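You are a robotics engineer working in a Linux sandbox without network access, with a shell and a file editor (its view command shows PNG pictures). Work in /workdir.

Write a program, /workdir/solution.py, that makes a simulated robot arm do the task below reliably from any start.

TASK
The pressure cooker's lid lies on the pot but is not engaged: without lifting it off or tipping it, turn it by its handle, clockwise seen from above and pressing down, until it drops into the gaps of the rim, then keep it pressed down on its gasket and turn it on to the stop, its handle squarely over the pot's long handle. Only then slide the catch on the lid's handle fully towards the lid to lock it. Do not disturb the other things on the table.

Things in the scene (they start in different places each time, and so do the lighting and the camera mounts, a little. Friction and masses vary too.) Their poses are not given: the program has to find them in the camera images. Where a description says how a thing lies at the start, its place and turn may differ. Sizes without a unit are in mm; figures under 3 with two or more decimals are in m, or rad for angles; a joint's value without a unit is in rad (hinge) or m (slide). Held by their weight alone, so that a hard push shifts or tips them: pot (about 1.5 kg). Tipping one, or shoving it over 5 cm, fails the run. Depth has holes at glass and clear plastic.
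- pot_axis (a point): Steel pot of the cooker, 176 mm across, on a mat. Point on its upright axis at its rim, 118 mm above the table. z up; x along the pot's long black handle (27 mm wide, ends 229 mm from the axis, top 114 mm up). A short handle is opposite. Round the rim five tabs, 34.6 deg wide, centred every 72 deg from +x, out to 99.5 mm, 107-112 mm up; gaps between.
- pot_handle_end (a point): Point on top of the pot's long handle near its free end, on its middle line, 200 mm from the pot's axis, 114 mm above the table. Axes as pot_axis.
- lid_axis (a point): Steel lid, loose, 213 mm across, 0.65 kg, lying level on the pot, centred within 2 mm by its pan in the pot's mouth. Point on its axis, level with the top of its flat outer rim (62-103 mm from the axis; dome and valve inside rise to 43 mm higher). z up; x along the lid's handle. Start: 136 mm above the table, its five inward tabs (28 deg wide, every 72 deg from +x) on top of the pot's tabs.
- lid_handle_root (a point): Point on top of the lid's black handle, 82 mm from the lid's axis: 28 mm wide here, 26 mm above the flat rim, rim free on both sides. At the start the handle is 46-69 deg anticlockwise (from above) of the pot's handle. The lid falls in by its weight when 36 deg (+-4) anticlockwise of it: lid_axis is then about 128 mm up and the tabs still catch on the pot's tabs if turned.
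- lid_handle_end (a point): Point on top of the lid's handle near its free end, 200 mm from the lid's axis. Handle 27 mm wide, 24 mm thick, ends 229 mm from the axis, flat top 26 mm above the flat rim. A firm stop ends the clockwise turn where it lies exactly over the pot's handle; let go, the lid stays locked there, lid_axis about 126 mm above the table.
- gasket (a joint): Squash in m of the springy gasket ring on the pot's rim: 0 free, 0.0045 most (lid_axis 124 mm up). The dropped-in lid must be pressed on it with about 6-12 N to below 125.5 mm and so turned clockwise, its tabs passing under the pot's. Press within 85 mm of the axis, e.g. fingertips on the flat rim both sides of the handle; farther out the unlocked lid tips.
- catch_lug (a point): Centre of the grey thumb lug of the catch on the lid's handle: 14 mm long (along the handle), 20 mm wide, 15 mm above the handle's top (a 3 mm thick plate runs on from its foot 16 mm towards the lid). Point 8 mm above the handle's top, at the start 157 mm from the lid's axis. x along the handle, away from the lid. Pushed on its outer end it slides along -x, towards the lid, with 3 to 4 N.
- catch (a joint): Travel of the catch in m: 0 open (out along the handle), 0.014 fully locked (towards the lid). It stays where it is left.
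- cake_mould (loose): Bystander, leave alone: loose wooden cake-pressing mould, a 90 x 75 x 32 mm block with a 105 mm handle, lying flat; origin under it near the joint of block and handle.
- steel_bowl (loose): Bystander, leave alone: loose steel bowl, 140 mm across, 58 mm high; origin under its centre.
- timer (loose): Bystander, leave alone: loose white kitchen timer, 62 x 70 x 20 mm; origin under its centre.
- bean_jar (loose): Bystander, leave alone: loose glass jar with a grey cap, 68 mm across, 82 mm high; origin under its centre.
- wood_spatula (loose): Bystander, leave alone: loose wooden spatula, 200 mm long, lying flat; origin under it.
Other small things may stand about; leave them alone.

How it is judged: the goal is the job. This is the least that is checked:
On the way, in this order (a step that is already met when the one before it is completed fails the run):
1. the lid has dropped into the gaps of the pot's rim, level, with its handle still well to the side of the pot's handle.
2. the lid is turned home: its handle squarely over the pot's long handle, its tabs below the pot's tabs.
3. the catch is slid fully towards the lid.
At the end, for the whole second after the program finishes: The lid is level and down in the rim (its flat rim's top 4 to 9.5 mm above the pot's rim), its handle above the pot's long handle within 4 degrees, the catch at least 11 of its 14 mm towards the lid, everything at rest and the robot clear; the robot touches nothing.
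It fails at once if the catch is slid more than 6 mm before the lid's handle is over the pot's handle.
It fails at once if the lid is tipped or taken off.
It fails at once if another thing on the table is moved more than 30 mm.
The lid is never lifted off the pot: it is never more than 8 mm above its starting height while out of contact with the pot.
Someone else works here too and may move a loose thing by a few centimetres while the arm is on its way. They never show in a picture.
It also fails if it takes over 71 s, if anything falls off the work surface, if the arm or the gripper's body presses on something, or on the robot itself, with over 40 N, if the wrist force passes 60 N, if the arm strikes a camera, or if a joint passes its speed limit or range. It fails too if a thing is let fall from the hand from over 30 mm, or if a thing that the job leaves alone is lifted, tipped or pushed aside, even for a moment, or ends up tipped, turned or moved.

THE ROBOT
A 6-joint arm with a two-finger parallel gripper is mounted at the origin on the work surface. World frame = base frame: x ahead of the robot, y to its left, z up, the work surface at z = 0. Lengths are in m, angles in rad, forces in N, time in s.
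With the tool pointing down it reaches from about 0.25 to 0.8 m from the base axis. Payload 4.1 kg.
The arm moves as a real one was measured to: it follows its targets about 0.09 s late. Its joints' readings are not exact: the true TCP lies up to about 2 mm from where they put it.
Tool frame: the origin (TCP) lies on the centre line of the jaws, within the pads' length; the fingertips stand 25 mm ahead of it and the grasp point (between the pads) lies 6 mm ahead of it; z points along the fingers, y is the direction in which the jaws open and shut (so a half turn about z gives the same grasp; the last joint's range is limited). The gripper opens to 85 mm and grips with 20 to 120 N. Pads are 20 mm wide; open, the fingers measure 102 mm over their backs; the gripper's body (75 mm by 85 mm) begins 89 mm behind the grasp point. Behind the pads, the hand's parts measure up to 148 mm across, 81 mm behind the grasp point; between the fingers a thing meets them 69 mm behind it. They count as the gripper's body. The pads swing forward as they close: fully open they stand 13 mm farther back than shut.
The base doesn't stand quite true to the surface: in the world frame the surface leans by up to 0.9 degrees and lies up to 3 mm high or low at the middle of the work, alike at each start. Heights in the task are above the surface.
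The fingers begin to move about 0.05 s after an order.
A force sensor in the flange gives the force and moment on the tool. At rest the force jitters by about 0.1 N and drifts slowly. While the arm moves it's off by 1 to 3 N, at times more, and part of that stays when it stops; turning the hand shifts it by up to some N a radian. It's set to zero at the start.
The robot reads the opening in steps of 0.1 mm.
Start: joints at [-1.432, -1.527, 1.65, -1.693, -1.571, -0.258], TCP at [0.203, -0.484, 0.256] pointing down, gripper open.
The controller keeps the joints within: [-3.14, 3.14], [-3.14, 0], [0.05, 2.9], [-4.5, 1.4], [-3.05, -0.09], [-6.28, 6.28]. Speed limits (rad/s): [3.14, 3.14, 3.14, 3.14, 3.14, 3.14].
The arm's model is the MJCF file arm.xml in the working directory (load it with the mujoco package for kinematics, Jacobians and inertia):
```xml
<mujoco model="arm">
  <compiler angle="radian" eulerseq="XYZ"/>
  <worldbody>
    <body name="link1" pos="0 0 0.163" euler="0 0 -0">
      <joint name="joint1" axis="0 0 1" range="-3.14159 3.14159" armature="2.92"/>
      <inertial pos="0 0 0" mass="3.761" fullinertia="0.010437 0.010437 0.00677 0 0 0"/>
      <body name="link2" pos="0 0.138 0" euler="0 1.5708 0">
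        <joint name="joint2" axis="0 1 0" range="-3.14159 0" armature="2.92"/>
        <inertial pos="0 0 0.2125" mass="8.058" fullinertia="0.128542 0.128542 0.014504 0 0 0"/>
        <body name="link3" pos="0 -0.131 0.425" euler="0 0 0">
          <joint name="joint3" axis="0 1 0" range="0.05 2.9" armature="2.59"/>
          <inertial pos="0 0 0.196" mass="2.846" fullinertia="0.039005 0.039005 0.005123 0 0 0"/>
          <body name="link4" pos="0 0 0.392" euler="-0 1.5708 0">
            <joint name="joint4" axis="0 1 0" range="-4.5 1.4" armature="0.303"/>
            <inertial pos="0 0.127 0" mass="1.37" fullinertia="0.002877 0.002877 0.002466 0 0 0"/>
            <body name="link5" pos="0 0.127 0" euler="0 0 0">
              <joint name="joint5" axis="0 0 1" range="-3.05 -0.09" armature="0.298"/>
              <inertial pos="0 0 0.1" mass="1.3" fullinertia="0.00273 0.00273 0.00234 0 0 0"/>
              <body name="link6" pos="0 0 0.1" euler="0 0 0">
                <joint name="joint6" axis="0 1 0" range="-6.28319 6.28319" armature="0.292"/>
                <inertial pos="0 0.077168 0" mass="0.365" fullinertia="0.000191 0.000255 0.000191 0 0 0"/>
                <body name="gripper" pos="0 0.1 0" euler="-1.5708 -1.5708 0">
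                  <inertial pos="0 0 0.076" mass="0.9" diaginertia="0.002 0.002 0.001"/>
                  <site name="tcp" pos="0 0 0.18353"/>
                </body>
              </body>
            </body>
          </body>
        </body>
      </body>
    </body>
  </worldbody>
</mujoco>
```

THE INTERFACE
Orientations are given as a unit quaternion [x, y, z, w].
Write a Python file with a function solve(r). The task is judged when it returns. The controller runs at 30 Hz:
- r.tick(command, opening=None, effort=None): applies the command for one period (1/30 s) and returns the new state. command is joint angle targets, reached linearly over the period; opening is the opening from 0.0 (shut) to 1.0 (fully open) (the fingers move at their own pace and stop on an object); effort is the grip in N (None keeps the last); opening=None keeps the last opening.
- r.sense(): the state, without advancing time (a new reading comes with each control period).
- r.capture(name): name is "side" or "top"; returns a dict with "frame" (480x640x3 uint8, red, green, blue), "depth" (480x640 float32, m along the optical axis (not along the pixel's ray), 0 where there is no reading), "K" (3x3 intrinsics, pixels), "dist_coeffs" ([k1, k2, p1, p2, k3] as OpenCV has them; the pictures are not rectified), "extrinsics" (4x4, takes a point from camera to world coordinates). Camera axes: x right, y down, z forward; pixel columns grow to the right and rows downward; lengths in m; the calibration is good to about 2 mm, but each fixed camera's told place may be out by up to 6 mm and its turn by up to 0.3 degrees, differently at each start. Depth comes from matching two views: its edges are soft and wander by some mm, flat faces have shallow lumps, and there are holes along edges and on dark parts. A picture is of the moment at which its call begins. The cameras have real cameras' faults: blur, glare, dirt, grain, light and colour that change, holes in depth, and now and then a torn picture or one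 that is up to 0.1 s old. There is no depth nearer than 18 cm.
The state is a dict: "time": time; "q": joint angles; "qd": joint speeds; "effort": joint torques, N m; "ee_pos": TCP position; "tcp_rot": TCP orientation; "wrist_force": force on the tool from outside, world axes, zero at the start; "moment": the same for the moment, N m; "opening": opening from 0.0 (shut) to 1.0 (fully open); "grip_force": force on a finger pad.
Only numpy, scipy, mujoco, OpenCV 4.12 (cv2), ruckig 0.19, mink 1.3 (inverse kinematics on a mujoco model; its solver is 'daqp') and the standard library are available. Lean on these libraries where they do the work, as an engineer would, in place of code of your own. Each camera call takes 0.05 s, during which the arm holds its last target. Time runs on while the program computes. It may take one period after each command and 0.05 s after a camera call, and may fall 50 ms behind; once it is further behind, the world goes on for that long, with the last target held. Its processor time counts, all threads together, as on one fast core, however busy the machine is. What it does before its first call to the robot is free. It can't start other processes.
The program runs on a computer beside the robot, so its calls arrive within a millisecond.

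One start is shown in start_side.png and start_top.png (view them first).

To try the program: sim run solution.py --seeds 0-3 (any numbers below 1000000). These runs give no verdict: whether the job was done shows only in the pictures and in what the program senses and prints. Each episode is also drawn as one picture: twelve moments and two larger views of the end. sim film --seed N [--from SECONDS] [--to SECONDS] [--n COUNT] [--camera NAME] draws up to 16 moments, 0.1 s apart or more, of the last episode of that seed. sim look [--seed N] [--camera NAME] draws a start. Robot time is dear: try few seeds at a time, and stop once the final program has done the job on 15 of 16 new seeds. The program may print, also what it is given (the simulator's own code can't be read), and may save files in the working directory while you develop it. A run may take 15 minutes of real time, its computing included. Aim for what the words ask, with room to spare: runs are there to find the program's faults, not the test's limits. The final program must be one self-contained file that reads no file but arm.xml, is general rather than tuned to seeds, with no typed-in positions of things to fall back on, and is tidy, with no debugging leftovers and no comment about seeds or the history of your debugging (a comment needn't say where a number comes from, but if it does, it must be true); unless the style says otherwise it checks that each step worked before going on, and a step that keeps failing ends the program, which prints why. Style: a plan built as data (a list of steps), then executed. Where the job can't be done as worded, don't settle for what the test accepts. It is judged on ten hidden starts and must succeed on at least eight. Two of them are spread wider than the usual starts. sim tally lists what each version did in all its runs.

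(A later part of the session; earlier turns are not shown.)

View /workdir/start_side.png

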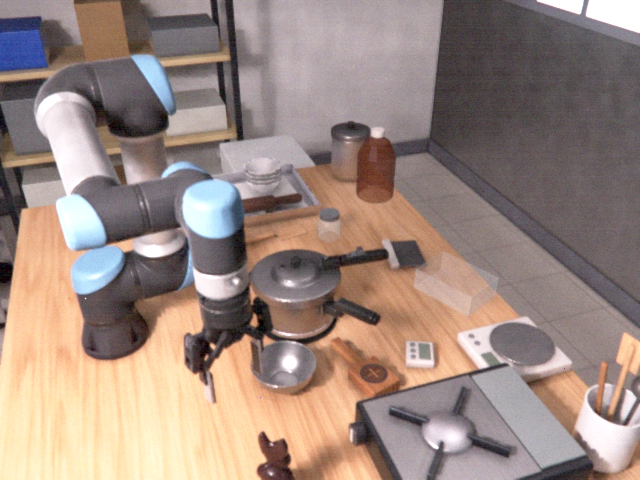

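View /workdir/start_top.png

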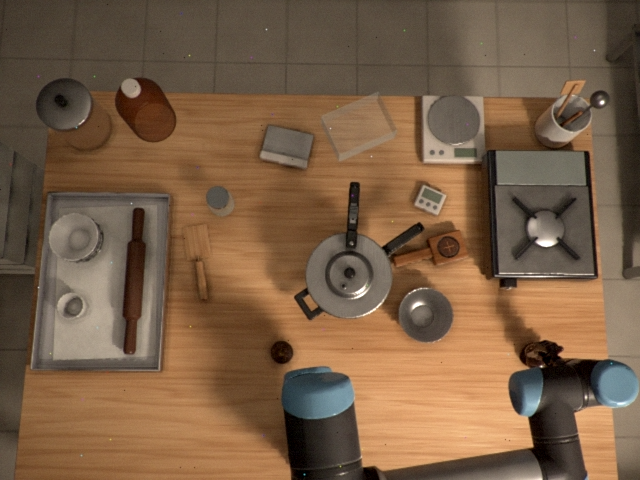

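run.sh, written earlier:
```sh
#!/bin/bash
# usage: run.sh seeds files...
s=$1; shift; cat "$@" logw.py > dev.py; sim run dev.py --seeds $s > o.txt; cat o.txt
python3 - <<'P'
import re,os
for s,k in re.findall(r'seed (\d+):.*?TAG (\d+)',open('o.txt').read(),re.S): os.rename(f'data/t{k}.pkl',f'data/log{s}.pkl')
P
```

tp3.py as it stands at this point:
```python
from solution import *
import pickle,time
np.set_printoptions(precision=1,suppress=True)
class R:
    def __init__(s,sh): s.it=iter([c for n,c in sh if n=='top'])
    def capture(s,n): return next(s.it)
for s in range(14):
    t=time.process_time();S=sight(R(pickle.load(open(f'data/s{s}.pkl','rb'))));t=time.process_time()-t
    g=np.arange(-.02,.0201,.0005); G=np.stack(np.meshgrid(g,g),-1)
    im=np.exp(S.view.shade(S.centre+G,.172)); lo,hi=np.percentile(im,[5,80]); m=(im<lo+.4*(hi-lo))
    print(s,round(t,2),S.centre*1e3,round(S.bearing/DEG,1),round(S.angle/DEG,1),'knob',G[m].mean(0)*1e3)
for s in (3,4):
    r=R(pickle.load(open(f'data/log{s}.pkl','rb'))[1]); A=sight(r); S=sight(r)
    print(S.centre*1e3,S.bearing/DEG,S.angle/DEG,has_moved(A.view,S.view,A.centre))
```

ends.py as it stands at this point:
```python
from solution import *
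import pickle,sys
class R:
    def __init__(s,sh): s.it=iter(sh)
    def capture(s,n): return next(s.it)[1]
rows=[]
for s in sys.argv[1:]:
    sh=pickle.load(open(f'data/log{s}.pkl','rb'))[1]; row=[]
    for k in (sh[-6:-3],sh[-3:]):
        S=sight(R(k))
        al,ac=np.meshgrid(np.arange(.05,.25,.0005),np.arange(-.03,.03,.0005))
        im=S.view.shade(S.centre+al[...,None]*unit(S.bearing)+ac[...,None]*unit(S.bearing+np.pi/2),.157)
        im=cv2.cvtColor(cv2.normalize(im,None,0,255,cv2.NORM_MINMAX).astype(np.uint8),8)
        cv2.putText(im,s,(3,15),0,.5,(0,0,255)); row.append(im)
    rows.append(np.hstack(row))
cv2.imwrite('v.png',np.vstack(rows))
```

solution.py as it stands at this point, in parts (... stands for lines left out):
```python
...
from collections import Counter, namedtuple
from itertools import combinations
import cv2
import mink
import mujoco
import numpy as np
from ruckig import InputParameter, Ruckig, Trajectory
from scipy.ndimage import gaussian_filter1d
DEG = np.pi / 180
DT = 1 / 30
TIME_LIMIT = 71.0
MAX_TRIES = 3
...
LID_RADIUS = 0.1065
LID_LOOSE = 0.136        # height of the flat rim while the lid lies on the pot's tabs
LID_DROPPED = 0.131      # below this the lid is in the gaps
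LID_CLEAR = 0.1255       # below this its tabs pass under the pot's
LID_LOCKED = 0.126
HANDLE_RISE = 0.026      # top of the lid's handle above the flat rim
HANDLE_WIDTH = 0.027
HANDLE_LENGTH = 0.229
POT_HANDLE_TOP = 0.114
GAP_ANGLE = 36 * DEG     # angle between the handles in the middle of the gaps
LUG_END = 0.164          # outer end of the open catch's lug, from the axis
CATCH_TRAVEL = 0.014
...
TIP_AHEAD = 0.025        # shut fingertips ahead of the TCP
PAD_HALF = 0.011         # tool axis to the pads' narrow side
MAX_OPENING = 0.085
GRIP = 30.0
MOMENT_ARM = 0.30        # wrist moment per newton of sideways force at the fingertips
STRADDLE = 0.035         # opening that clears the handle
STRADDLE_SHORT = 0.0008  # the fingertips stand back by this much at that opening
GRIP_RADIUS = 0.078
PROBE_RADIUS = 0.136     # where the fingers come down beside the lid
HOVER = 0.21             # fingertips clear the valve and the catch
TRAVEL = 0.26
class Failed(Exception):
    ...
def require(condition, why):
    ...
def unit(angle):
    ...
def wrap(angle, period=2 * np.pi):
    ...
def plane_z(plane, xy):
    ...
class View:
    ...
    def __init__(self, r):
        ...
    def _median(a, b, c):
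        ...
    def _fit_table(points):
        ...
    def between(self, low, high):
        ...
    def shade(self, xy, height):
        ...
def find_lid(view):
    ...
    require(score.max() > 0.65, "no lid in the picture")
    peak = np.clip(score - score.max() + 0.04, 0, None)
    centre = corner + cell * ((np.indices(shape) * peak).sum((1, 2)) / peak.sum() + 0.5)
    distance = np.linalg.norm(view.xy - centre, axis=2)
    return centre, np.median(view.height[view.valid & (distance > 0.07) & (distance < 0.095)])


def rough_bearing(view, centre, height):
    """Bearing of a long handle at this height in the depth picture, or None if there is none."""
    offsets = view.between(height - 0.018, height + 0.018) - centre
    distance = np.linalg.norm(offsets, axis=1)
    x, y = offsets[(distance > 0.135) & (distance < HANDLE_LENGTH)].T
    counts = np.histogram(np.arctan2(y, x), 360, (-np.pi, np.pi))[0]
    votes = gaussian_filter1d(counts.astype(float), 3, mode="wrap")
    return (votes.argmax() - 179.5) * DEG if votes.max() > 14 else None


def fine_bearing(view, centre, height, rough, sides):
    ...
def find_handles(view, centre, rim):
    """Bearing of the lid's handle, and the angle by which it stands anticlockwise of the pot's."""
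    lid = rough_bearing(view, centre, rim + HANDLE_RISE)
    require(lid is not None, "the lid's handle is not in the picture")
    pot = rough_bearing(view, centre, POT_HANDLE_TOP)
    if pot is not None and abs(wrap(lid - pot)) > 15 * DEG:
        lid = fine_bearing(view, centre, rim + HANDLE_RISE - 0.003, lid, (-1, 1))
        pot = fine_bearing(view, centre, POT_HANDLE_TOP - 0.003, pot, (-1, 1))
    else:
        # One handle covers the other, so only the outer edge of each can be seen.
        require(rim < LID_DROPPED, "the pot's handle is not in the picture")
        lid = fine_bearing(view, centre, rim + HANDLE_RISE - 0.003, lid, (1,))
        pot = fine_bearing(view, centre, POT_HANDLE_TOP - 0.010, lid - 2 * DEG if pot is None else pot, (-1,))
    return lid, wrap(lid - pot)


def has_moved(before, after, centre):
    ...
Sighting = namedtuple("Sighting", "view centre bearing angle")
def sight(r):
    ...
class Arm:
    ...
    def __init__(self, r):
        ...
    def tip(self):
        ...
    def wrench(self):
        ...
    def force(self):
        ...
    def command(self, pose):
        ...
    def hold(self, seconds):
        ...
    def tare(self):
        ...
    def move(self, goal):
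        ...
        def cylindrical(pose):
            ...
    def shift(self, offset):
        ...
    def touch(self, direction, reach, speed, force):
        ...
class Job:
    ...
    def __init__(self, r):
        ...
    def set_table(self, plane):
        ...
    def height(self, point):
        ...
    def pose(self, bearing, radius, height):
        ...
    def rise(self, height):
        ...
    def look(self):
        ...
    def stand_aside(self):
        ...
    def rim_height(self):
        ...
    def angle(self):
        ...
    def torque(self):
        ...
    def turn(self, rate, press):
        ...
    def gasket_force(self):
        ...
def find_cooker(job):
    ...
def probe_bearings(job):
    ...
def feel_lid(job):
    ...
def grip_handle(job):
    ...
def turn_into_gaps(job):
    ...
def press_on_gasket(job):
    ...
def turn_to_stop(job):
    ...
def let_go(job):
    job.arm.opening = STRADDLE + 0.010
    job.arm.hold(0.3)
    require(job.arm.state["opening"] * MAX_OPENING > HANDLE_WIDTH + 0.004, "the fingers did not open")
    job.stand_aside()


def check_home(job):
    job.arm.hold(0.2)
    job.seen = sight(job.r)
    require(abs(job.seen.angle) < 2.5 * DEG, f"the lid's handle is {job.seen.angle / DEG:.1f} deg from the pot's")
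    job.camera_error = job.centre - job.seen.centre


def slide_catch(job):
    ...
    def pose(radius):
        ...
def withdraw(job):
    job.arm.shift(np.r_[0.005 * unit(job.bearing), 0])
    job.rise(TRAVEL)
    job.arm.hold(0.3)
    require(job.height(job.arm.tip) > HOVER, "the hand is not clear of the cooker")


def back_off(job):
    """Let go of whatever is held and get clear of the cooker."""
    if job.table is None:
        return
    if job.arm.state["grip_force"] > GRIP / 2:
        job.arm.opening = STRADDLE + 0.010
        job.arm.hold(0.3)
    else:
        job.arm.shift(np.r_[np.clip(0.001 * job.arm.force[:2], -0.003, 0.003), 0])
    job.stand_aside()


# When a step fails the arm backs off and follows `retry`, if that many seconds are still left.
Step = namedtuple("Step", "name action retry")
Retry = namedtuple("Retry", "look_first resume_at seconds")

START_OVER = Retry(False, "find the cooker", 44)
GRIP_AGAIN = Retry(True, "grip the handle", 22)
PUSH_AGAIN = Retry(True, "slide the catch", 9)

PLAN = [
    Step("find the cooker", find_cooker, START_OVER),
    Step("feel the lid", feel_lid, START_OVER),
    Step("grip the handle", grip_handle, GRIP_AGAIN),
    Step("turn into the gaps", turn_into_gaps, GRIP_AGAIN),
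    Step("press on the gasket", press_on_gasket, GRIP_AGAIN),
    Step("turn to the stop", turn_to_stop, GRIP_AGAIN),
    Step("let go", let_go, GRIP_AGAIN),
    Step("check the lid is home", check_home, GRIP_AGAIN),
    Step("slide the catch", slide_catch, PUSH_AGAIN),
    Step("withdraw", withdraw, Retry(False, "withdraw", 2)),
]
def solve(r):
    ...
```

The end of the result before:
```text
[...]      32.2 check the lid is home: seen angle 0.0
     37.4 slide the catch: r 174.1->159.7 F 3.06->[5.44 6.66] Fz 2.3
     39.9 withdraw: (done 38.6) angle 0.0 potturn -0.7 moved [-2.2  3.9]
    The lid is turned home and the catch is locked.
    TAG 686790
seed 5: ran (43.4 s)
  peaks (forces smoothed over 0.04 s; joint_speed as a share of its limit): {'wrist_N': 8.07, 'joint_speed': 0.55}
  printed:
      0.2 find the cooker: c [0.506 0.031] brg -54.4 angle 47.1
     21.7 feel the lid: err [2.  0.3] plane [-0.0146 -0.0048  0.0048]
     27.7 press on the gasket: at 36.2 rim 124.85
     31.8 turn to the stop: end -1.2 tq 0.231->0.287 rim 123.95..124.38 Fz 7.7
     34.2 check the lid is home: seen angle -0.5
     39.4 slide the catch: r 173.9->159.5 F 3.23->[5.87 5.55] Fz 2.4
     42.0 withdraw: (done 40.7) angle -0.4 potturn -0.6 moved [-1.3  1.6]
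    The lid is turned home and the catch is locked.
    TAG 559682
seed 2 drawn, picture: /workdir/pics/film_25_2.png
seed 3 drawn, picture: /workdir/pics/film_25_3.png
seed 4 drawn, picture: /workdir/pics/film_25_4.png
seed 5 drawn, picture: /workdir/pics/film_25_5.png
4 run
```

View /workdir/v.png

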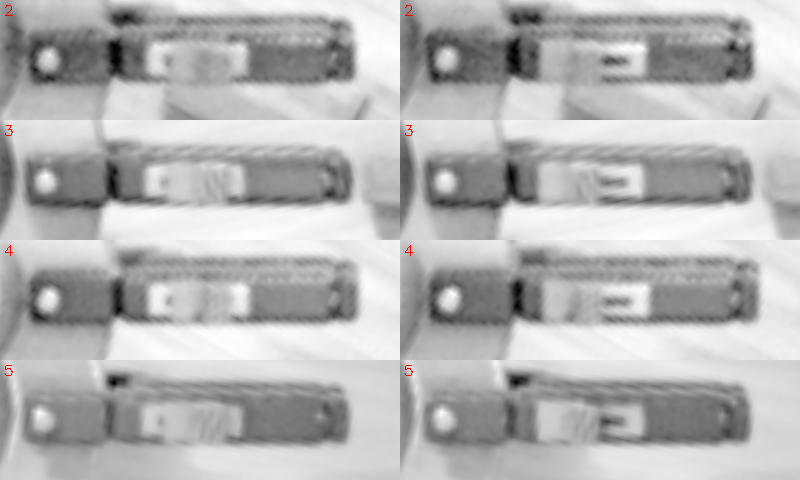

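```bash
cd /workdir; python3 - <<'E'
s=open('solution.py').read()
def rep(a,b):
    global s
    assert a in s,a
    s=s.replace(a,b)
rep('def rough_bearing(view, centre, height):','def rough_bearing(view, centre, height, min_votes=6):')
rep('''    return (votes.argmax() - 179.5) * DEG if votes.max() > 14 else None''','''    votes = votes - np.maximum(np.roll(votes, 14), np.roll(votes, -14))  # a handle is narrow
    return (votes.argmax() - 179.5) * DEG if votes.max() > min_votes else None''')
rep('''    pot = rough_bearing(view, centre, POT_HANDLE_TOP)
''','''    # The soft edges of the lid's handle gather a few votes at the pot handle's height.
    pot = rough_bearing(view, centre, POT_HANDLE_TOP, 6 if rim > LID_DROPPED else 14)
''')
rep('''POT_HANDLE_TOP)''' if False else '''        lid = fine_bearing(view, centre, rim + HANDLE_RISE - 0.003, lid, (1,))
        pot = fine_bearing(view, centre, POT_HANDLE_TOP - 0.010, lid - 2 * DEG if pot is None else pot, (-1,))
''','''        lid = fine_bearing(view, centre, rim + HANDLE_RISE - 0.003, lid, (1,))
        apart = 2 * DEG if pot is None else max(2 * DEG, wrap(lid - pot))
        pot = fine_bearing(view, centre, POT_HANDLE_TOP - 0.010, lid - apart, (-1,))
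''')
open('solution.py','w').write(s)
E
cat > tp5.py <<'E'
from solution import *
import pickle,copy
class R:
    def __init__(s,sh): s.it=iter([c for n,c in sh if n=='top'])
    def capture(s,n): return next(s.it)
print([round(sight(R(pickle.load(open(f'data/s{s}.pkl','rb')))).angle/DEG,1) for s in range(14)])
for s in range(6):
    sh=pickle.load(open(f'data/log{s}.pkl','rb'))[1]; r=R(sh); A=sight(r); B=View(r); res=[has_moved(A.view,B,A.centre)]
    for d in ((6,0),(-6,0),(0,6),(0,-6),(10,0),(0,-10)):
        C=copy.copy(B); C.height=np.where(B.height>.19,B.height,np.roll(A.view.height,d,(0,1))); res.append(has_moved(A.view,C,A.centre))
    print(s,np.array(res)*1,[round(sight(r).angle/DEG,1) for _ in range(2)])
E
python3 tp5.py
cat > fault.py <<'E'

_done=set()
def _f(st):
    def act(job):
        if st.name in _done: return st.action(job)
        _done.add(st.name)
        if st.name=='turn to the stop':
            job.pot_bearing+=np.radians(10 if job.centre[1]>0 else 18)
        if st.name=='slide the catch':
            cmd=job.arm.command; n=[0]
            def spy(p):
                cmd(p); n[0]+=job.arm.state['grip_force']>1
                if n[0]==25: n[0]+=1; job.arm.command=cmd; raise Failed('injected')
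            job.arm.command=spy
        st.action(job)
    return st._replace(action=act)
PLAN=[_f(s) for s in PLAN]
E
./run.sh 6-7 solution.py fault.py dbg.py; python3 ends.py 6 7
```

View /workdir/v.png

```text
[np.float64(62.0), np.float64(55.9), np.float64(47.4), np.float64(50.0), np.float64(49.9), np.float64(47.3), np.float64(54.0), np.float64(64.3), np.float64(55.3), np.float64(67.6), np.float64(65.0), np.float64(48.9), np.float64(48.3), np.float64(46.1)]
0 [0 1 1 1 1 1 1] [np.float64(-0.3), np.float64(-0.2)]
1 [0 1 1 1 1 1 1] [np.float64(-0.5), np.float64(-0.5)]
2 [0 1 1 1 1 1 1] [np.float64(-0.3), np.float64(-0.3)]
3 [0 1 1 1 1 1 1] [np.float64(-0.1), np.float64(-0.1)]
4 [0 1 1 1 1 1 1] [np.float64(0.0), np.float64(0.0)]
5 [0 1 1 1 1 1 1] [np.float64(-0.5), np.float64(-0.4)]
seed 6: ran (60.97 s, 0.08 s of it while the program computed)
  peaks (forces smoothed over 0.04 s; joint_speed as a share of its limit): {'wrist_N': 8.13, 'joint_speed': 0.6}
  printed:
      0.2 find the cooker: c [ 0.448 -0.057] brg -39.9 angle 53.8
     21.4 feel the lid: err [2.5 3.1] plane [-0.0148 -0.0038  0.0049]
     27.9 press on the gasket: at 36.2 rim 124.83
     31.6 turn to the stop: end -6.0 tq 0.256->0.303 rim 123.92..124.29 Fz 7.7
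     34.0 check the lid is home: seen angle 9.2
    check the lid is home: the lid's handle is 9.2 deg from the pot's
     41.3 press on the gasket: at 9.2 rim 124.86
     43.1 turn to the stop: end -1.7 tq 0.183->0.283 rim 123.84..124.21 Fz 7.4
     45.5 check the lid is home: seen angle -1.8
     49.7 slide the catch: r 172.6->166.5 F 3.05->[3.07 3.07] Fz 2.4
    slide the catch: injected
     56.9 slide the catch: r 167.0->158.7 F 3.09->[4.41 5.77] Fz 2.1
     59.4 withdraw: (done 58.2) angle -1.8 potturn 2.2 moved [-1.9 -0. ]
    The lid is turned home and the catch is locked.
    TAG 279431
seed 7: ran (51.45 s)
  peaks (forces smoothed over 0.04 s; joint_speed as a share of its limit): {'wrist_N': 8.32, 'joint_speed': 0.52}
  printed:
      0.2 find the cooker: c [0.484 0.184] brg -40.6 angle 64.5
     21.8 feel the lid: err [2.6 2.4] plane [-0.014  -0.0045  0.0045]
     29.3 press on the gasket: at 36.0 rim 124.79
     33.8 turn to the stop: end -6.1 tq 0.156->0.174 rim 124.16..124.38 Fz 7.8
     36.2 check the lid is home: seen angle 2.0
     40.2 slide the catch: r 175.2->168.8 F 3.07->[3.04 3.04] Fz 2.8
    slide the catch: injected
     47.5 slide the catch: r 169.1->158.8 F 3.05->[4.37 4.37] Fz 2.0
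     50.0 withdraw: (done 48.7) angle 2.2 potturn 1.0 moved [-1.2  2.5]
    The lid is turned home and the catch is locked.
    TAG 234636
seed 6 drawn, picture: /workdir/pics/film_27_6.png
seed 7 drawn, picture: /workdir/pics/film_27_7.png
2 run
```

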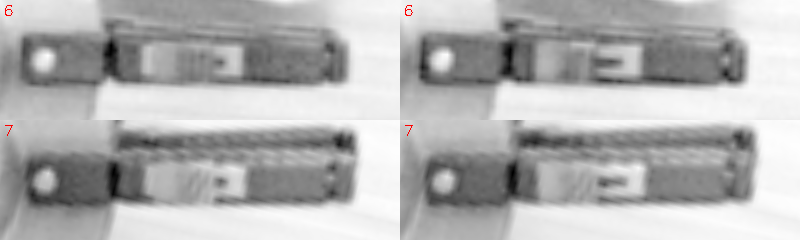

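```bash
cd /workdir; python3 - <<'E'
s=open('solution.py').read()
def rep(a,b):
    global s
    assert a in s,a
    s=s.replace(a,b)
rep('''def check_home(job):
''','''def check_home(job):
    """Look at the handles; the stop prevents overshoot, so the limit is tight on the near side."""
''')
rep('''    require(abs(job.seen.angle) < 2.5 * DEG, f"the lid's handle is {job.seen.angle / DEG:.1f} deg from the pot's")''','''    degrees = job.seen.angle / DEG
    require(-4 < degrees < 1.2, f"the lid's handle is {degrees:.1f} deg from the pot's")''')
rep('''    job.rise(TRAVEL)
    job.arm.hold(0.3)''','''    job.stand_aside()
    job.arm.hold(0.3)''')
rep('''Retry(False, "withdraw", 2)''','''Retry(False, "withdraw", 3)''')
open('solution.py','w').write(s)
E
./run.sh 100-103 solution.py dbg.py | grep -v -e TAG -e printed -e drawn; ./run.sh 104-107 solution.py dbg.py | grep -v -e TAG -e printed -e drawn; python3 ends.py 100 101 102 103 104 105 106 107
```

View /workdir/v.png

```text
seed 100: ran (43.97 s, 0.1 s of it while the program computed)
  peaks (forces smoothed over 0.04 s; joint_speed as a share of its limit): {'wrist_N': 8.38, 'joint_speed': 0.5}
      0.2 find the cooker: c [0.571 0.125] brg -53.7 angle 66.2
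     20.7 feel the lid: err [2.8 7.9] plane [-0.0142 -0.005   0.0047]
     28.4 press on the gasket: at 36.1 rim 124.83
     32.5 turn to the stop: end -1.1 tq 0.239->0.345 rim 124.40..124.63 Fz 7.9
     34.9 check the lid is home: seen angle 0.0
     40.1 slide the catch: r 173.1->158.8 F 3.01->[5.4  6.14] Fz 2.3
     42.5 withdraw: (done 42.3) angle 0.1 potturn -0.3 moved [-1.2  1.9]
    The lid is turned home and the catch is locked.
seed 101: ran (43.0 s)
  peaks (forces smoothed over 0.04 s; joint_speed as a share of its limit): {'wrist_N': 9.3, 'joint_speed': 0.44}
      0.2 find the cooker: c [0.499 0.068] brg -22.4 angle 54.4
     21.0 feel the lid: err [-0.  -0.6] plane [-0.0139 -0.0045  0.0044]
     27.6 press on the gasket: at 36.4 rim 124.79
     31.7 turn to the stop: end -1.0 tq 0.481->0.614 rim 124.03..124.32 Fz 7.8
     34.0 check the lid is home: seen angle -0.3
     39.2 slide the catch: r 173.3->159.0 F 2.92->[4.29 5.83] Fz 2.9
     41.5 withdraw: (done 41.4) angle -0.2 potturn -0.6 moved [-3.4  1.6]
    The lid is turned home and the catch is locked.
seed 102: ran (41.88 s, 0.08 s of it while the program computed)
  peaks (forces smoothed over 0.04 s; joint_speed as a share of its limit): {'wrist_N': 8.82, 'joint_speed': 0.64}
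      0.2 find the cooker: c [ 0.461 -0.06 ] brg -40.4 angle 59.7
     19.4 feel the lid: err [-6.7 -4.4] plane [-0.0147 -0.0038  0.0049]
     26.2 press on the gasket: at 36.5 rim 124.78
     30.4 turn to the stop: end -1.1 tq 0.222->0.312 rim 123.92..124.30 Fz 7.6
     32.8 check the lid is home: seen angle -0.3
     38.1 slide the catch: r 173.4->159.0 F 3.00->[5.27 5.22] Fz 2.3
     40.4 withdraw: (done 40.2) angle -0.2 potturn -0.6 moved [-1.8  2.6]
    The lid is turned home and the catch is locked.
seed 103: ran (42.02 s, 0.05 s of it while the program computed)
  peaks (forces smoothed over 0.04 s; joint_speed as a share of its limit): {'wrist_N': 8.21, 'joint_speed': 0.47}
      0.2 find the cooker: c [0.497 0.004] brg 6.5 angle 61.2
     19.7 feel the lid: err [ -0.8 -12.6] plane [-0.0142 -0.0039  0.0046]
     26.9 press on the gasket: at 36.3 rim 124.90
     31.0 turn to the stop: end -1.0 tq 0.217->0.365 rim 124.43..124.55 Fz 8.0
     33.2 check the lid is home: seen angle -0.2
     38.3 slide the catch: r 174.7->159.8 F 3.03->[3.57 5.49] Fz 3.0
     40.6 withdraw: (done 40.4) angle -0.1 potturn -0.6 moved [-4.   1.2]
    The lid is turned home and the catch is locked.
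4 run
seed 104: ran (43.33 s)
  peaks (forces smoothed over 0.04 s; joint_speed as a share of its limit): {'wrist_N': 8.83, 'joint_speed': 0.52}
      0.2 find the cooker: c [0.517 0.158] brg -58.8 angle 54.3
     21.1 feel the lid: err [ 7.1 -6.3] plane [-0.0147 -0.0045  0.0049]
     27.7 press on the gasket: at 36.2 rim 124.78
     31.8 turn to the stop: end -1.1 tq 0.310->0.419 rim 123.80..124.28 Fz 7.6
     34.2 check the lid is home: seen angle -0.2
     39.5 slide the catch: r 172.6->158.3 F 2.99->[5.14 6.82] Fz 3.3
     41.9 withdraw: (done 41.7) angle -0.3 potturn 0.0 moved [-0.3  0.1]
    The lid is turned home and the catch is locked.
seed 105: ran (40.77 s)
  peaks (forces smoothed over 0.04 s; joint_speed as a share of its limit): {'wrist_N': 8.96, 'joint_speed': 0.48}
      0.2 find the cooker: c [0.525 0.027] brg -24.8 angle 58.3
     18.6 feel the lid: err [ -7.2 -10.2] plane [-0.0143 -0.0052  0.0047]
     25.4 press on the gasket: at 36.3 rim 124.86
     29.5 turn to the stop: end -1.0 tq 0.428->0.577 rim 123.96..124.41 Fz 7.6
     31.9 check the lid is home: seen angle -0.4
     37.0 slide the catch: r 173.9->159.5 F 3.00->[4.44 5.25] Fz 3.1
     39.3 withdraw: (done 39.1) angle -0.2 potturn -0.4 moved [-2.5  1.8]
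    The lid is turned home and the catch is locked.
seed 106: ran (40.7 s)
  peaks (forces smoothed over 0.04 s; joint_speed as a share of its limit): {'wrist_N': 7.9, 'joint_speed': 0.53}
      0.2 find the cooker: c [ 0.547 -0.038] brg -36.4 angle 51.0
     18.9 feel the lid: err [-2.3  4.3] plane [-0.0144 -0.004   0.0047]
     25.2 press on the gasket: at 36.3 rim 124.77
     29.3 turn to the stop: end -1.2 tq 0.187->0.226 rim 124.02..124.43 Fz 7.7
     31.7 check the lid is home: seen angle -0.3
     37.0 slide the catch: r 173.1->158.8 F 3.01->[4.85 5.54] Fz 2.5
     39.2 withdraw: (done 39.0) angle -0.2 potturn -0.8 moved [-2.1  3.1]
    The lid is turned home and the catch is locked.
seed 107: ran (44.97 s)
  peaks (forces smoothed over 0.04 s; joint_speed as a share of its limit): {'wrist_N': 7.78, 'joint_speed': 0.49}
      0.2 find the cooker: c [0.554 0.005] brg 4.0 angle 69.0
     21.9 feel the lid: err [-0.9  9. ] plane [-0.0146 -0.0039  0.0048]
     29.6 press on the gasket: at 36.1 rim 124.84
     33.7 turn to the stop: end -1.1 tq 0.286->0.365 rim 124.05..124.40 Fz 7.7
     36.0 check the lid is home: seen angle -0.2
     41.2 slide the catch: r 173.8->159.4 F 3.03->[5.68 5.65] Fz 2.3
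     43.5 withdraw: (done 43.3) angle -0.1 potturn -0.6 moved [-2.7  3.2]
    The lid is turned home and the catch is locked.
4 run
```

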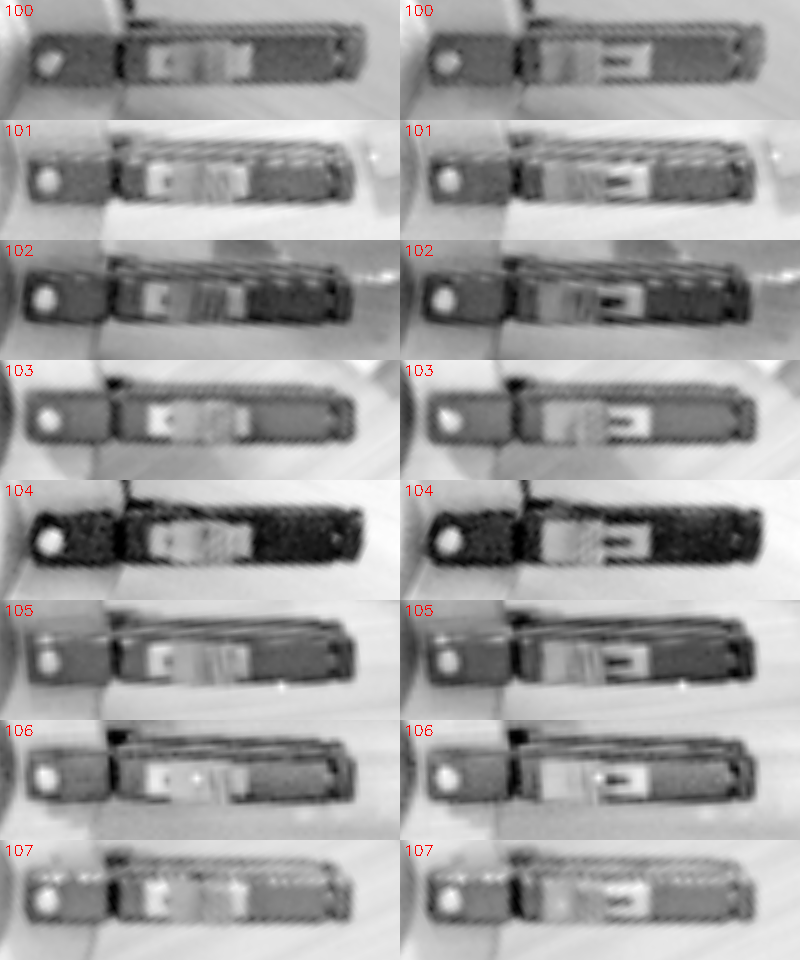

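```bash
cd /workdir; cat > sweep.py <<'E'
from solution import *
import itertools,types
class Fake:
    def __init__(s): s.Q=[np.array([-1.432,-1.527,1.65,-1.693,-1.571,-0.258])]
    def sense(s): return dict(q=s.Q[-1])
    def tick(s,q,o,e): s.Q.append(np.array(q)); return dict(q=q)
lo=np.array([-3.14,-3.14,.05,-4.5,-3.05,-6.28]);hi=np.array([3.14,0,2.9,1.4,-.09,6.28])
worst=[]
for x,y,b in itertools.product((.37,.5,.66),(-.15,.05,.27),(-145,-90,-25)):
    r=Fake(); j=Job(r); j.set_table(np.array([-.014,-.004,.004])); j.centre=np.array([x,y]); j.pot_bearing=b*DEG; j.bearing=(b+69)*DEG
    j.seen=types.SimpleNamespace(centre=j.centre,view=types.SimpleNamespace(between=lambda a,b:np.zeros((0,2))))
    try: B=probe_bearings(j)
    except Failed as e: print(x,y,b,e); continue
    for k,p in enumerate(B):
        for h in (HOVER if k else TRAVEL,.122,HOVER): j.arm.move(j.pose(p,PROBE_RADIUS,h))
    j.arm.move(j.pose(j.bearing,.078,HOVER)); j.arm.move(j.pose(j.bearing,.078,.13)); j.bearing=j.pot_bearing; j.arm.move(j.pose(j.bearing,.078,.125)); j.stand_aside()
    j.arm.move(j.pose(j.bearing,.183,HOVER)); j.arm.move(j.pose(j.bearing,.183,.16)); j.stand_aside()
    Q=np.array(r.Q); worst.append((round(abs(np.diff(Q,axis=0)).max()*30/3.14,2),round(min((Q-lo).min(),(hi-Q).min()),2),round(abs(np.linalg.det(np.c_[unit(np.array(B)),np.ones(3)])),2),x,y,b))
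print(sorted(worst)[-3:],sorted(worst,key=lambda w:w[1])[:3],sorted(worst,key=lambda w:w[2])[:2])
E
python3 sweep.py | sed 's/np.float64//g'; cat solution.py | sed -n 300,520p; awk 'length>120' solution.py
```

```text
[((0.6), (0.57), (2.52), 0.37, 0.05, -90), ((1.58), (-0.0), (2.52), 0.66, 0.27, -25), ((2.46), (-0.0), (2.52), 0.66, -0.15, -25)] [((2.46), (-0.0), (2.52), 0.66, -0.15, -25), ((1.58), (-0.0), (2.52), 0.66, 0.27, -25), ((0.6), (0.36), (2.52), 0.66, 0.05, -25)] [((0.5), (0.68), (0.55), 0.66, 0.27, -145), ((0.59), (1.0), (0.87), 0.66, -0.15, -145)]
    def pose(self, bearing, radius, height):
        """The pose over a place on the cooker, with the jaws opening across the radius."""
        xy = self.centre + radius * unit(bearing)
        yaw = self.bearing + wrap(bearing - self.bearing, np.pi)
        return np.r_[xy, plane_z(self.table, xy) + height, yaw]

    def rise(self, height):
        self.arm.shift([0, 0, max(0, height - self.height(self.arm.pose))])

    def look(self):
        self.arm.hold(0.2)
        self.seen = sight(self.r)
        if self.table is None:
            self.set_table(self.seen.view.table)
        self.centre = self.seen.centre + self.camera_error
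        self.bearing = self.arm.pose[3] + wrap(self.seen.bearing - self.arm.pose[3])
        self.pot_bearing = self.bearing - self.seen.angle

    def stand_aside(self):
        """Lift the hand and swing the arm clockwise out of the camera's view of the cooker."""
        self.rise(HOVER)
        marks = [self.centre + HANDLE_LENGTH * unit(b) for b in (self.bearing, self.pot_bearing)]
        marks.append(self.centre - [0, LID_RADIUS])
        xy = 0.42 * unit(min(np.arctan2(y, x) for x, y in marks) - 24 * DEG)
        self.arm.move(np.r_[xy, plane_z(self.table, xy) + TRAVEL, self.arm.pose[3]])

    @property
    def rim_height(self):
        return self.height(self.arm.tip) + self.rim_over_tip

    @property
    def angle(self):
        return self.bearing - self.pot_bearing

    @property
    def torque(self):
        """The gripped lid's resistance to the clockwise turn, about its own axis."""
        return self.arm.wrench[5] + GRIP_RADIUS * self.arm.force[:2] @ unit(self.bearing + np.pi / 2)

    def turn(self, rate, press):
        """One period of turning the gripped lid clockwise, pressing on it and yielding sideways."""
        force = self.arm.force
        require(np.linalg.norm(force) < 30, "the lid resists with too much force")
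        lack = press - force[2]
        sink = np.clip(0.0004 * lack + 0.0012 * max(0, lack - 4), -0.004, 0.014)
        height = self.height(self.arm.pose) - sink * DT
        require(height + self.rim_over_tip > LID_CLEAR - 0.006, "the grip on the handle has slipped")
        self.centre = self.centre + np.clip(0.0005 * force[:2], -0.002, 0.002) * DT
        self.bearing -= rate * DT
        self.arm.command(self.pose(self.bearing, GRIP_RADIUS, height))

    def gasket_force(self):
        """The force to press with: the more, the higher the lid still stands."""
        return np.interp(self.rim_height, [LID_CLEAR - 0.001, LID_CLEAR - 0.0004], [8.0, 13.0])


# ----------------------------------------------------------------------------------------- steps

def find_cooker(job):
    job.look()
    require(-5 * DEG < job.angle < 100 * DEG, f"the handles seem {job.angle / DEG:.0f} deg apart")


def probe_bearings(job):
    """Three well-spread bearings at which the fingers can come down beside the lid."""
    tall = job.seen.view.between(0.1, 0.4) - job.seen.centre
    tall = tall[np.linalg.norm(tall, axis=1) > LID_RADIUS + 0.015]
    handles = ((job.bearing, 40 * DEG), (job.pot_bearing, 28 * DEG), (job.pot_bearing + np.pi, 28 * DEG))
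    free = [b for b in job.pot_bearing - np.arange(0, 360, 10) * DEG
            if all(abs(wrap(b - handle)) > room for handle, room in handles)
            and 0.27 < np.linalg.norm(job.centre + PROBE_RADIUS * unit(b)) < 0.79
            and (np.linalg.norm(tall - PROBE_RADIUS * unit(b), axis=1) < 0.035).sum() < 10]
    require(len(free) >= 3, "no room to touch the lid")
    return max(combinations(free, 3), key=lambda b: abs(np.linalg.det(np.c_[unit(np.array(b)), np.ones(3)])))


def feel_lid(job):
    """Touch the lid's edge and flat rim at three places, for its centre and its plane."""
    arm, reach = job.arm, LID_RADIUS + PAD_HALF
    arm.opening = 0.0
    normals, edges, tops = [], [], []
    for bearing in probe_bearings(job):
        out = np.r_[unit(bearing), 0]
        start = PROBE_RADIUS if len(edges) < 2 else reach + 0.008
        rim, doubt = (job.height(tops[-1]), 0.003) if tops else (LID_LOOSE, 0.014)
        arm.move(job.pose(bearing, start, HOVER if tops else TRAVEL))
        if not tops:
            arm.hold(0.1)
            require(not has_moved(job.seen.view, View(job.r), job.seen.centre), "the cooker has been moved")
        arm.move(job.pose(bearing, start, rim - max(doubt, 0.008)))
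        edge = arm.touch(-out, 0.04, 0.012, 0.7)
        normals.append(out[:2])
        edges.append(out[:2] @ edge[:2])
        job.centre = job.centre + np.linalg.lstsq(
            normals, np.array(edges) - reach - np.array(normals) @ job.centre, rcond=0.1)[0]
        arm.move(job.pose(bearing, reach + 0.003, rim + doubt))
        arm.move(job.pose(bearing, 0.084, rim + doubt))
        tops.append(arm.touch(-arm.up, 2 * doubt + 0.003, 0.007, 2.0))
        job.rise(HOVER)
    *centre, felt_reach = np.linalg.solve(np.c_[normals, np.ones(3)], edges)
    require(abs(felt_reach - reach) < 0.003, "the touches do not fit the lid's size")
    tops = np.array(tops)
    plane = np.linalg.solve(np.c_[tops[:, :2], np.ones(3)], tops[:, 2] - LID_LOOSE)
    require(np.linalg.norm(plane[:2] - job.table[:2]) < 0.8 * DEG, "the lid does not lie level")
    job.centre = np.array(centre)
    job.camera_error = job.centre - job.seen.centre
    job.set_table(plane)


def grip_handle(job):
    """Set the fingertips on the flat rim on both sides of the handle and close them."""
    arm = job.arm
    arm.opening = STRADDLE + 0.010
    arm.move(job.pose(job.bearing, GRIP_RADIUS, HOVER))
    arm.move(job.pose(job.bearing, GRIP_RADIUS, LID_LOOSE + 0.003))
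    arm.opening = STRADDLE
    rim = job.height(arm.touch(-arm.up, 0.018, 0.005, 2.0)) + STRADDLE_SHORT
    arm.shift(0.0004 * arm.up)
    arm.tare()
    for arm.opening in np.linspace(STRADDLE, HANDLE_WIDTH - 0.002, 10):
        arm.hold(DT)
    arm.opening = 0.0
    arm.hold(0.3)
    width = arm.state["opening"] * MAX_OPENING
    require(abs(width - HANDLE_WIDTH) < 0.004 and arm.state["grip_force"] > GRIP / 2,
            f"the fingers closed to {width * 1000:.0f} mm, not on the handle")
    job.rim_over_tip = rim - job.height(arm.tip)


def turn_into_gaps(job):
    """Turn, pressing lightly, to the middle of the gaps and follow the lid down into them."""
    for _ in range(8):
        job.turn(0, 4.0)
    while job.rim_height > LID_DROPPED:
        require(job.angle > GAP_ANGLE - 8 * DEG, "the lid did not drop into the gaps")
        job.turn(np.interp(job.angle - GAP_ANGLE, [0, 1 * DEG, 6 * DEG], [1.5 * DEG, 6 * DEG, 12 * DEG]), 4.0)


def press_on_gasket(job):
    for _ in range(round(4 / DT)):
        job.turn(0, job.gasket_force())
        if job.rim_height < LID_CLEAR - 0.0006:
            return
    require(job.rim_height < LID_CLEAR, f"the lid only goes down to {job.rim_height * 1000:.1f} mm")


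def turn_to_stop(job):
    """Turn on, pressing, until the torque steps up at the stop or the pot's handle is well passed."""
    torques = []
    while job.angle > -6 * DEG:
        job.turn(np.interp(job.angle, [1 * DEG, 6 * DEG], [4 * DEG, 11 * DEG]), job.gasket_force())
        if job.angle > 4 * DEG:
            torques.append(job.torque)
        elif job.angle < -1 * DEG and torques and job.torque > np.median(torques[-20:]) + 0.05:
            break
    job.arm.hold(0.15)
    require(job.rim_height < LID_LOCKED + 0.001, "the lid has come up while turning")


def let_go(job):
    job.arm.opening = STRADDLE + 0.010
    job.arm.hold(0.3)
    require(job.arm.state["opening"] * MAX_OPENING > HANDLE_WIDTH + 0.004, "the fingers did not open")
    job.stand_aside()


def check_home(job):
    """Look at the handles; the stop prevents overshoot, so the limit is tight on the near side."""
    job.arm.hold(0.2)
    job.seen = sight(job.r)
    degrees = job.seen.angle / DEG
    require(-4 < degrees < 1.2, f"the lid's handle is {degrees:.1f} deg from the pot's")
    job.camera_error = job.centre - job.seen.centre


def slide_catch(job):
    """Push the lug's outer end with the shut fingers until the force steps up at the end of its travel."""
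    arm, out = job.arm, np.r_[unit(job.bearing), 0]
    locked = LUG_END + PAD_HALF - CATCH_TRAVEL
    start = locked + CATCH_TRAVEL + 0.008

    def pose(radius):
        # The stroke slopes down, so that the pads' friction presses the pot onto its mat.
        return job.pose(job.bearing, radius, LID_LOCKED + HANDLE_RISE + 0.005 + 0.2 * (radius - locked))

    arm.opening = 0.0
    arm.move(job.pose(job.bearing, start, HOVER))
    arm.move(pose(start))
    arm.tare()
    places, forces = [], []
    for radius in np.arange(start, locked - 0.008, -0.008 * DT):
        arm.command(pose(radius))
        force, place = arm.force @ out, (arm.tip[:2] - job.centre) @ out[:2]
        require(force < 12, "the catch resists with too much force")
        if force < 1.2:
            continue
        places.append(place)
        forces.append(force)
        far_enough = places[0] - place > CATCH_TRAVEL - 0.001 or place < locked - 0.002
        if far_enough and len(forces) > 4 and min(forces[-2:]) > np.median(forces) + 0.5:
            return
    require(places, "the catch was not felt")
    require(places[0] < locked + 0.002, "the end of the catch's travel was not felt")


def withdraw(job):
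    job.arm.shift(np.r_[0.005 * unit(job.bearing), 0])
    job.stand_aside()
    job.arm.hold(0.3)
    require(job.height(job.arm.tip) > HOVER, "the hand is not clear of the cooker")


def back_off(job):
    """Let go of whatever is held and get clear of the cooker."""
    if job.table is None:
        return
    if job.arm.state["grip_force"] > GRIP / 2:
        job.arm.opening = STRADDLE + 0.010
        job.arm.hold(0.3)
    else:
        job.arm.shift(np.r_[np.clip(0.001 * job.arm.force[:2], -0.003, 0.003), 0])
```

```bash
cd /workdir; ./run.sh 108-111 solution.py dbg.py | grep -v -e TAG -e printed -e drawn; sim run solution.py --seeds 112-115 | tee o2.txt; python3 ends.py 108 109 110 111; python3 - <<'E'
import cv2,re,numpy as np
f=re.findall(r'picture: (\S+)',open('o2.txt').read())
T=[cv2.imread(x)[675:] for x in f]
cv2.imwrite('w.png',np.vstack([np.hstack([cv2.resize(t[110:340,150:450],None,fx=2,fy=2,interpolation=cv2.INTER_CUBIC),cv2.resize(t[110:340,730:1030],None,fx=2,fy=2,interpolation=cv2.INTER_CUBIC)]) for t in T]))
E
sim tally
```

View /workdir/v.png

View /workdir/w.png

```text
seed 108: ran (43.23 s)
  peaks (forces smoothed over 0.04 s; joint_speed as a share of its limit): {'wrist_N': 8.26, 'joint_speed': 0.51}
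      0.2 find the cooker: c [0.561 0.07 ] brg -29.5 angle 66.4
     20.2 feel the lid: err [-0.   2.4] plane [-0.014  -0.0045  0.0045]
     27.8 press on the gasket: at 36.3 rim 124.70
     31.9 turn to the stop: end -1.0 tq 0.317->0.413 rim 123.93..124.37 Fz 7.6
     34.3 check the lid is home: seen angle 0.0
     39.5 slide the catch: r 173.6->159.2 F 3.01->[4.64 6.2 ] Fz 2.8
     41.8 withdraw: (done 41.6) angle 0.2 potturn -0.5 moved [-1.4  3.2]
    The lid is turned home and the catch is locked.
seed 109: ran (43.32 s, 0.05 s of it while the program computed)
  peaks (forces smoothed over 0.04 s; joint_speed as a share of its limit): {'wrist_N': 8.63, 'joint_speed': 0.5}
      0.2 find the cooker: c [0.481 0.093] brg -39.7 angle 57.7
     20.9 feel the lid: err [3.  9.8] plane [-0.0145 -0.0047  0.0047]
     27.7 press on the gasket: at 36.4 rim 124.77
     31.8 turn to the stop: end -1.1 tq 0.375->0.480 rim 124.44..124.56 Fz 8.0
     34.2 check the lid is home: seen angle -0.2
     39.5 slide the catch: r 173.3->159.0 F 3.00->[5.5  6.93] Fz 2.9
     41.8 withdraw: (done 41.6) angle -0.1 potturn -0.5 moved [-2.1  1.3]
    The lid is turned home and the catch is locked.
seed 110: ran (44.93 s, 0.07 s of it while the program computed)
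  peaks (forces smoothed over 0.04 s; joint_speed as a share of its limit): {'wrist_N': 8.67, 'joint_speed': 0.51}
      0.2 find the cooker: c [0.538 0.082] brg -20.6 angle 63.6
     22.3 feel the lid: err [11.1  4.6] plane [-0.0141 -0.0045  0.0045]
     29.5 press on the gasket: at 37.0 rim 124.80
     33.7 turn to the stop: end -1.0 tq 0.218->0.287 rim 124.17..124.46 Fz 7.8
     36.1 check the lid is home: seen angle -0.4
     41.2 slide the catch: r 174.1->159.8 F 2.95->[5.01 6.33] Fz 3.0
     43.5 withdraw: (done 43.3) angle -0.2 potturn -0.7 moved [-2.6  2.5]
    The lid is turned home and the catch is locked.
seed 111: ran (46.67 s)
  peaks (forces smoothed over 0.04 s; joint_speed as a share of its limit): {'wrist_N': 8.48, 'joint_speed': 0.51}
      0.2 find the cooker: c [0.5   0.057] brg -2.6 angle 68.9
     23.6 feel the lid: err [ 1.3 10.1] plane [-0.0144 -0.0045  0.0047]
     31.3 press on the gasket: at 36.5 rim 124.86
     35.4 turn to the stop: end -1.1 tq 0.222->0.326 rim 124.47..124.57 Fz 8.1
     37.8 check the lid is home: seen angle -0.2
     42.9 slide the catch: r 173.9->159.6 F 2.97->[5.2  5.11] Fz 2.8
     45.2 withdraw: (done 45.0) angle -0.2 potturn -0.5 moved [-3.6  1. ]
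    The lid is turned home and the catch is locked.
4 run
seed 112: ran (41.45 s)
  peaks (forces smoothed over 0.04 s; joint_speed as a share of its limit): {'wrist_N': 8.57, 'joint_speed': 0.57}
  printed:
    The lid is turned home and the catch is locked.
seed 113: ran (40.38 s)
  peaks (forces smoothed over 0.04 s; joint_speed as a share of its limit): {'wrist_N': 8.37, 'joint_speed': 0.44}
  printed:
    The lid is turned home and the catch is locked.
seed 114: ran (43.32 s)
  peaks (forces smoothed over 0.04 s; joint_speed as a share of its limit): {'wrist_N': 8.81, 'joint_speed': 0.41}
  printed:
    The lid is turned home and the catch is locked.
seed 115: ran (42.37 s, 0.05 s of it while the program computed)
  peaks (forces smoothed over 0.04 s; joint_speed as a share of its limit): {'wrist_N': 8.51, 'joint_speed': 0.41}
  printed:
    The lid is turned home and the catch is locked.
seed 112 drawn, picture: /workdir/pics/film_43_112.png
seed 113 drawn, picture: /workdir/pics/film_43_113.png
seed 114 drawn, picture: /workdir/pics/film_43_114.png
seed 115 drawn, picture: /workdir/pics/film_43_115.png
4 run
version 1, grab.py: 2 runs, on seeds 0-1; peak wrist force 0 N, highest fall 0 mm, largest shift of a thing to be left alone 0 mm
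version 2, grab.py: 12 runs, on seeds 2-13; peak wrist force 0 N, highest fall 0 mm, largest shift of a thing to be left alone 1 mm
version 3, dev.py: 1 runs, on seeds 3; peak wrist force 17 N, highest fall 0 mm, largest shift of a thing to be left alone 0 mm
version 4, dev.py: 2 runs, on seeds 3-4; peak wrist force 9 N, highest fall 0 mm, largest shift of a thing to be left alone 0 mm
version 5, dev.py: 4 runs, on seeds 0-3; peak wrist force 9 N, highest fall 0 mm, largest shift of a thing to be left alone 0 mm
version 6, dev.py: 4 runs, on seeds 2-5; peak wrist force 9 N, highest fall 0 mm, largest shift of a thing to be left alone 0 mm
version 7, dev.py: 2 runs, on seeds 6-7; peak wrist force 8 N, highest fall 0 mm, largest shift of a thing to be left alone 0 mm
version 8, dev.py: 12 runs, on seeds 100-111; peak wrist force 9 N, highest fall 0 mm, largest shift of a thing to be left alone 1 mm
version 9, solution.py as it stands: 4 runs, on seeds 112-115; peak wrist force 9 N, highest fall 0 mm, largest shift of a thing to be left alone 0 mm
```

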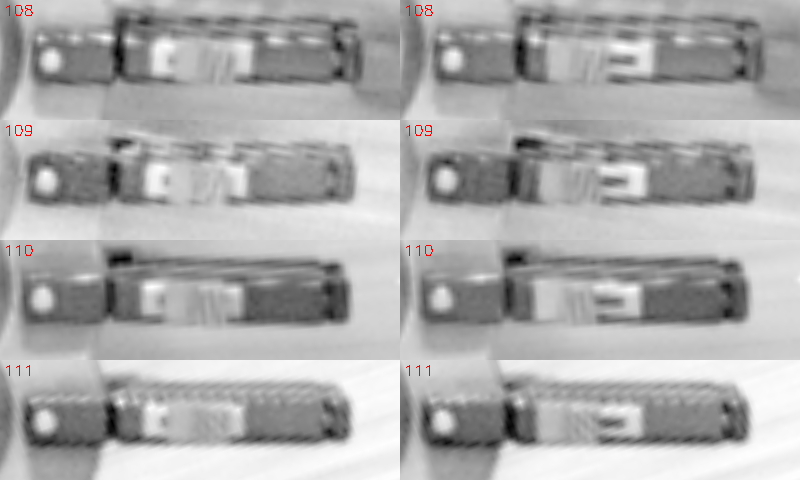

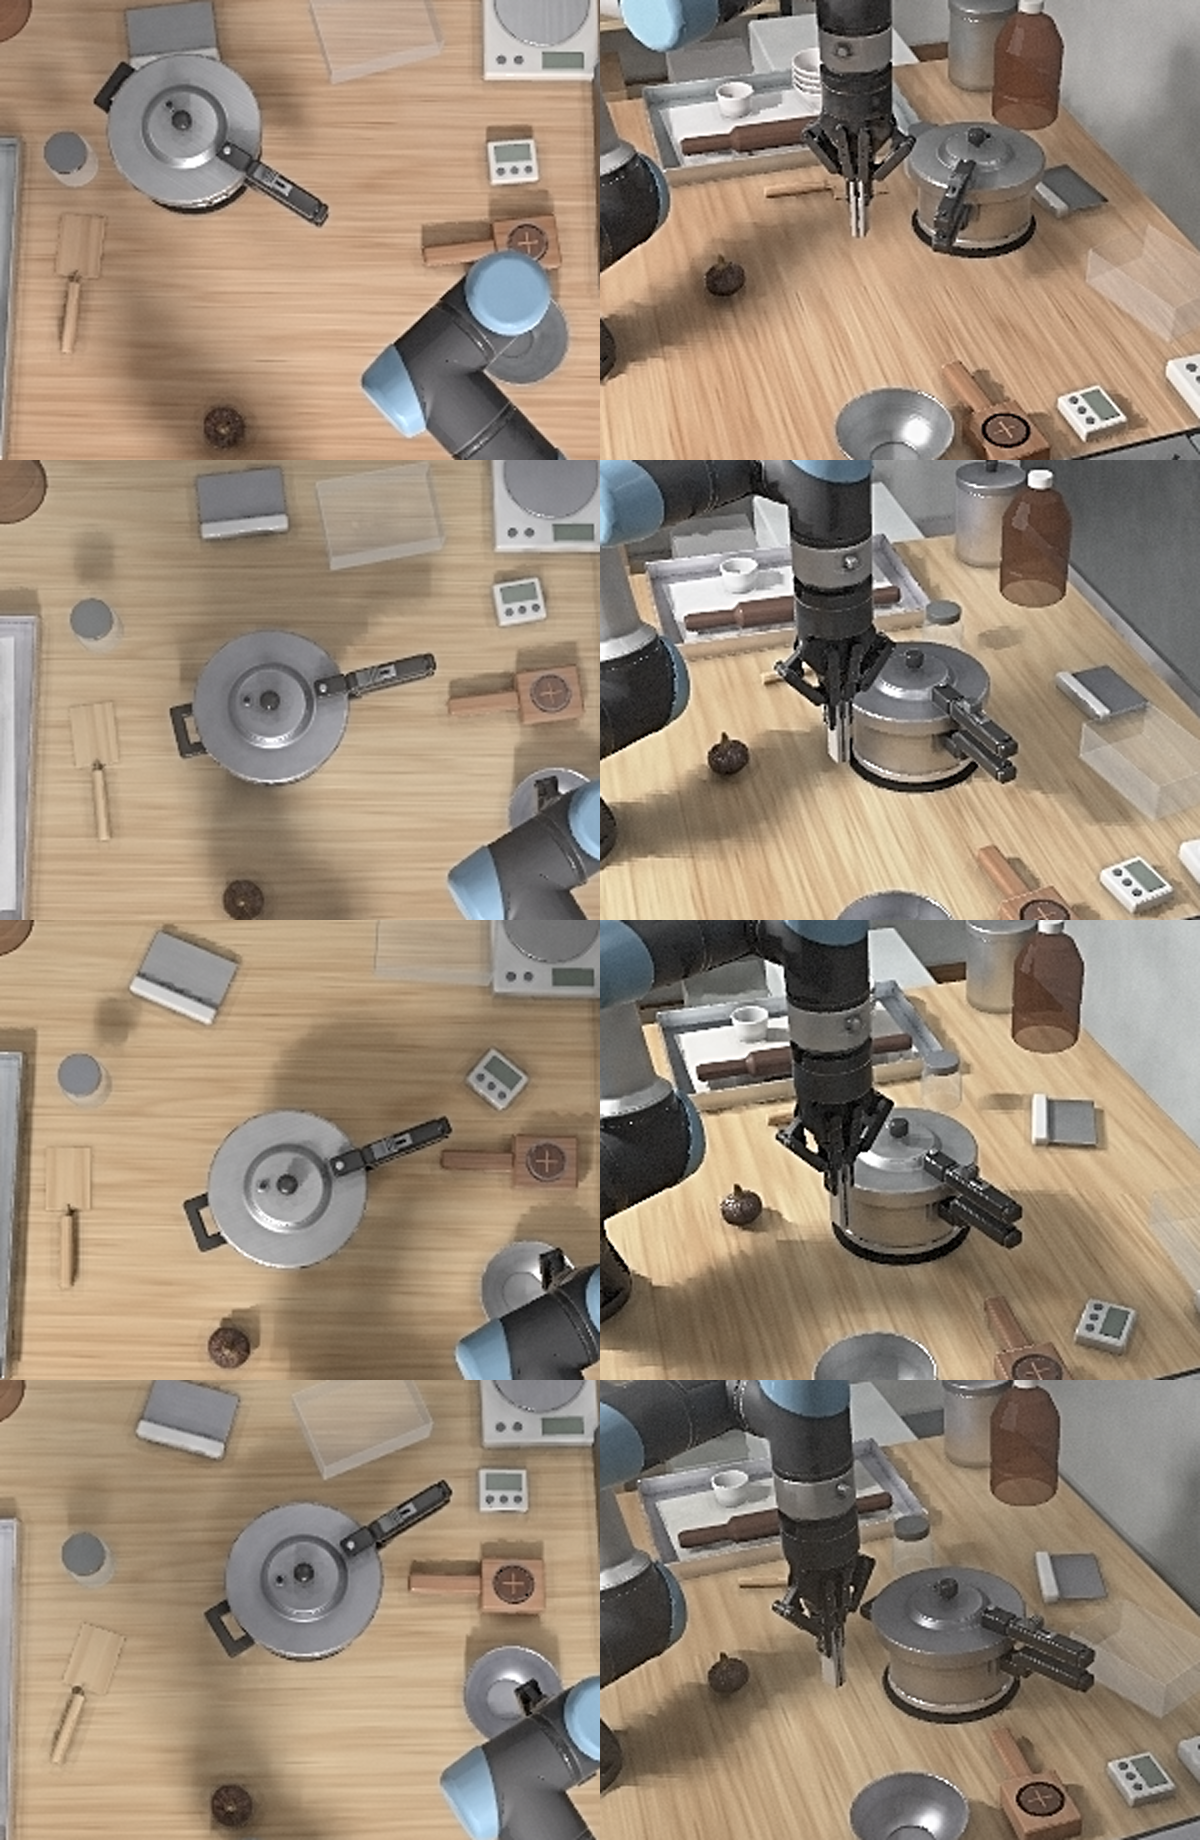

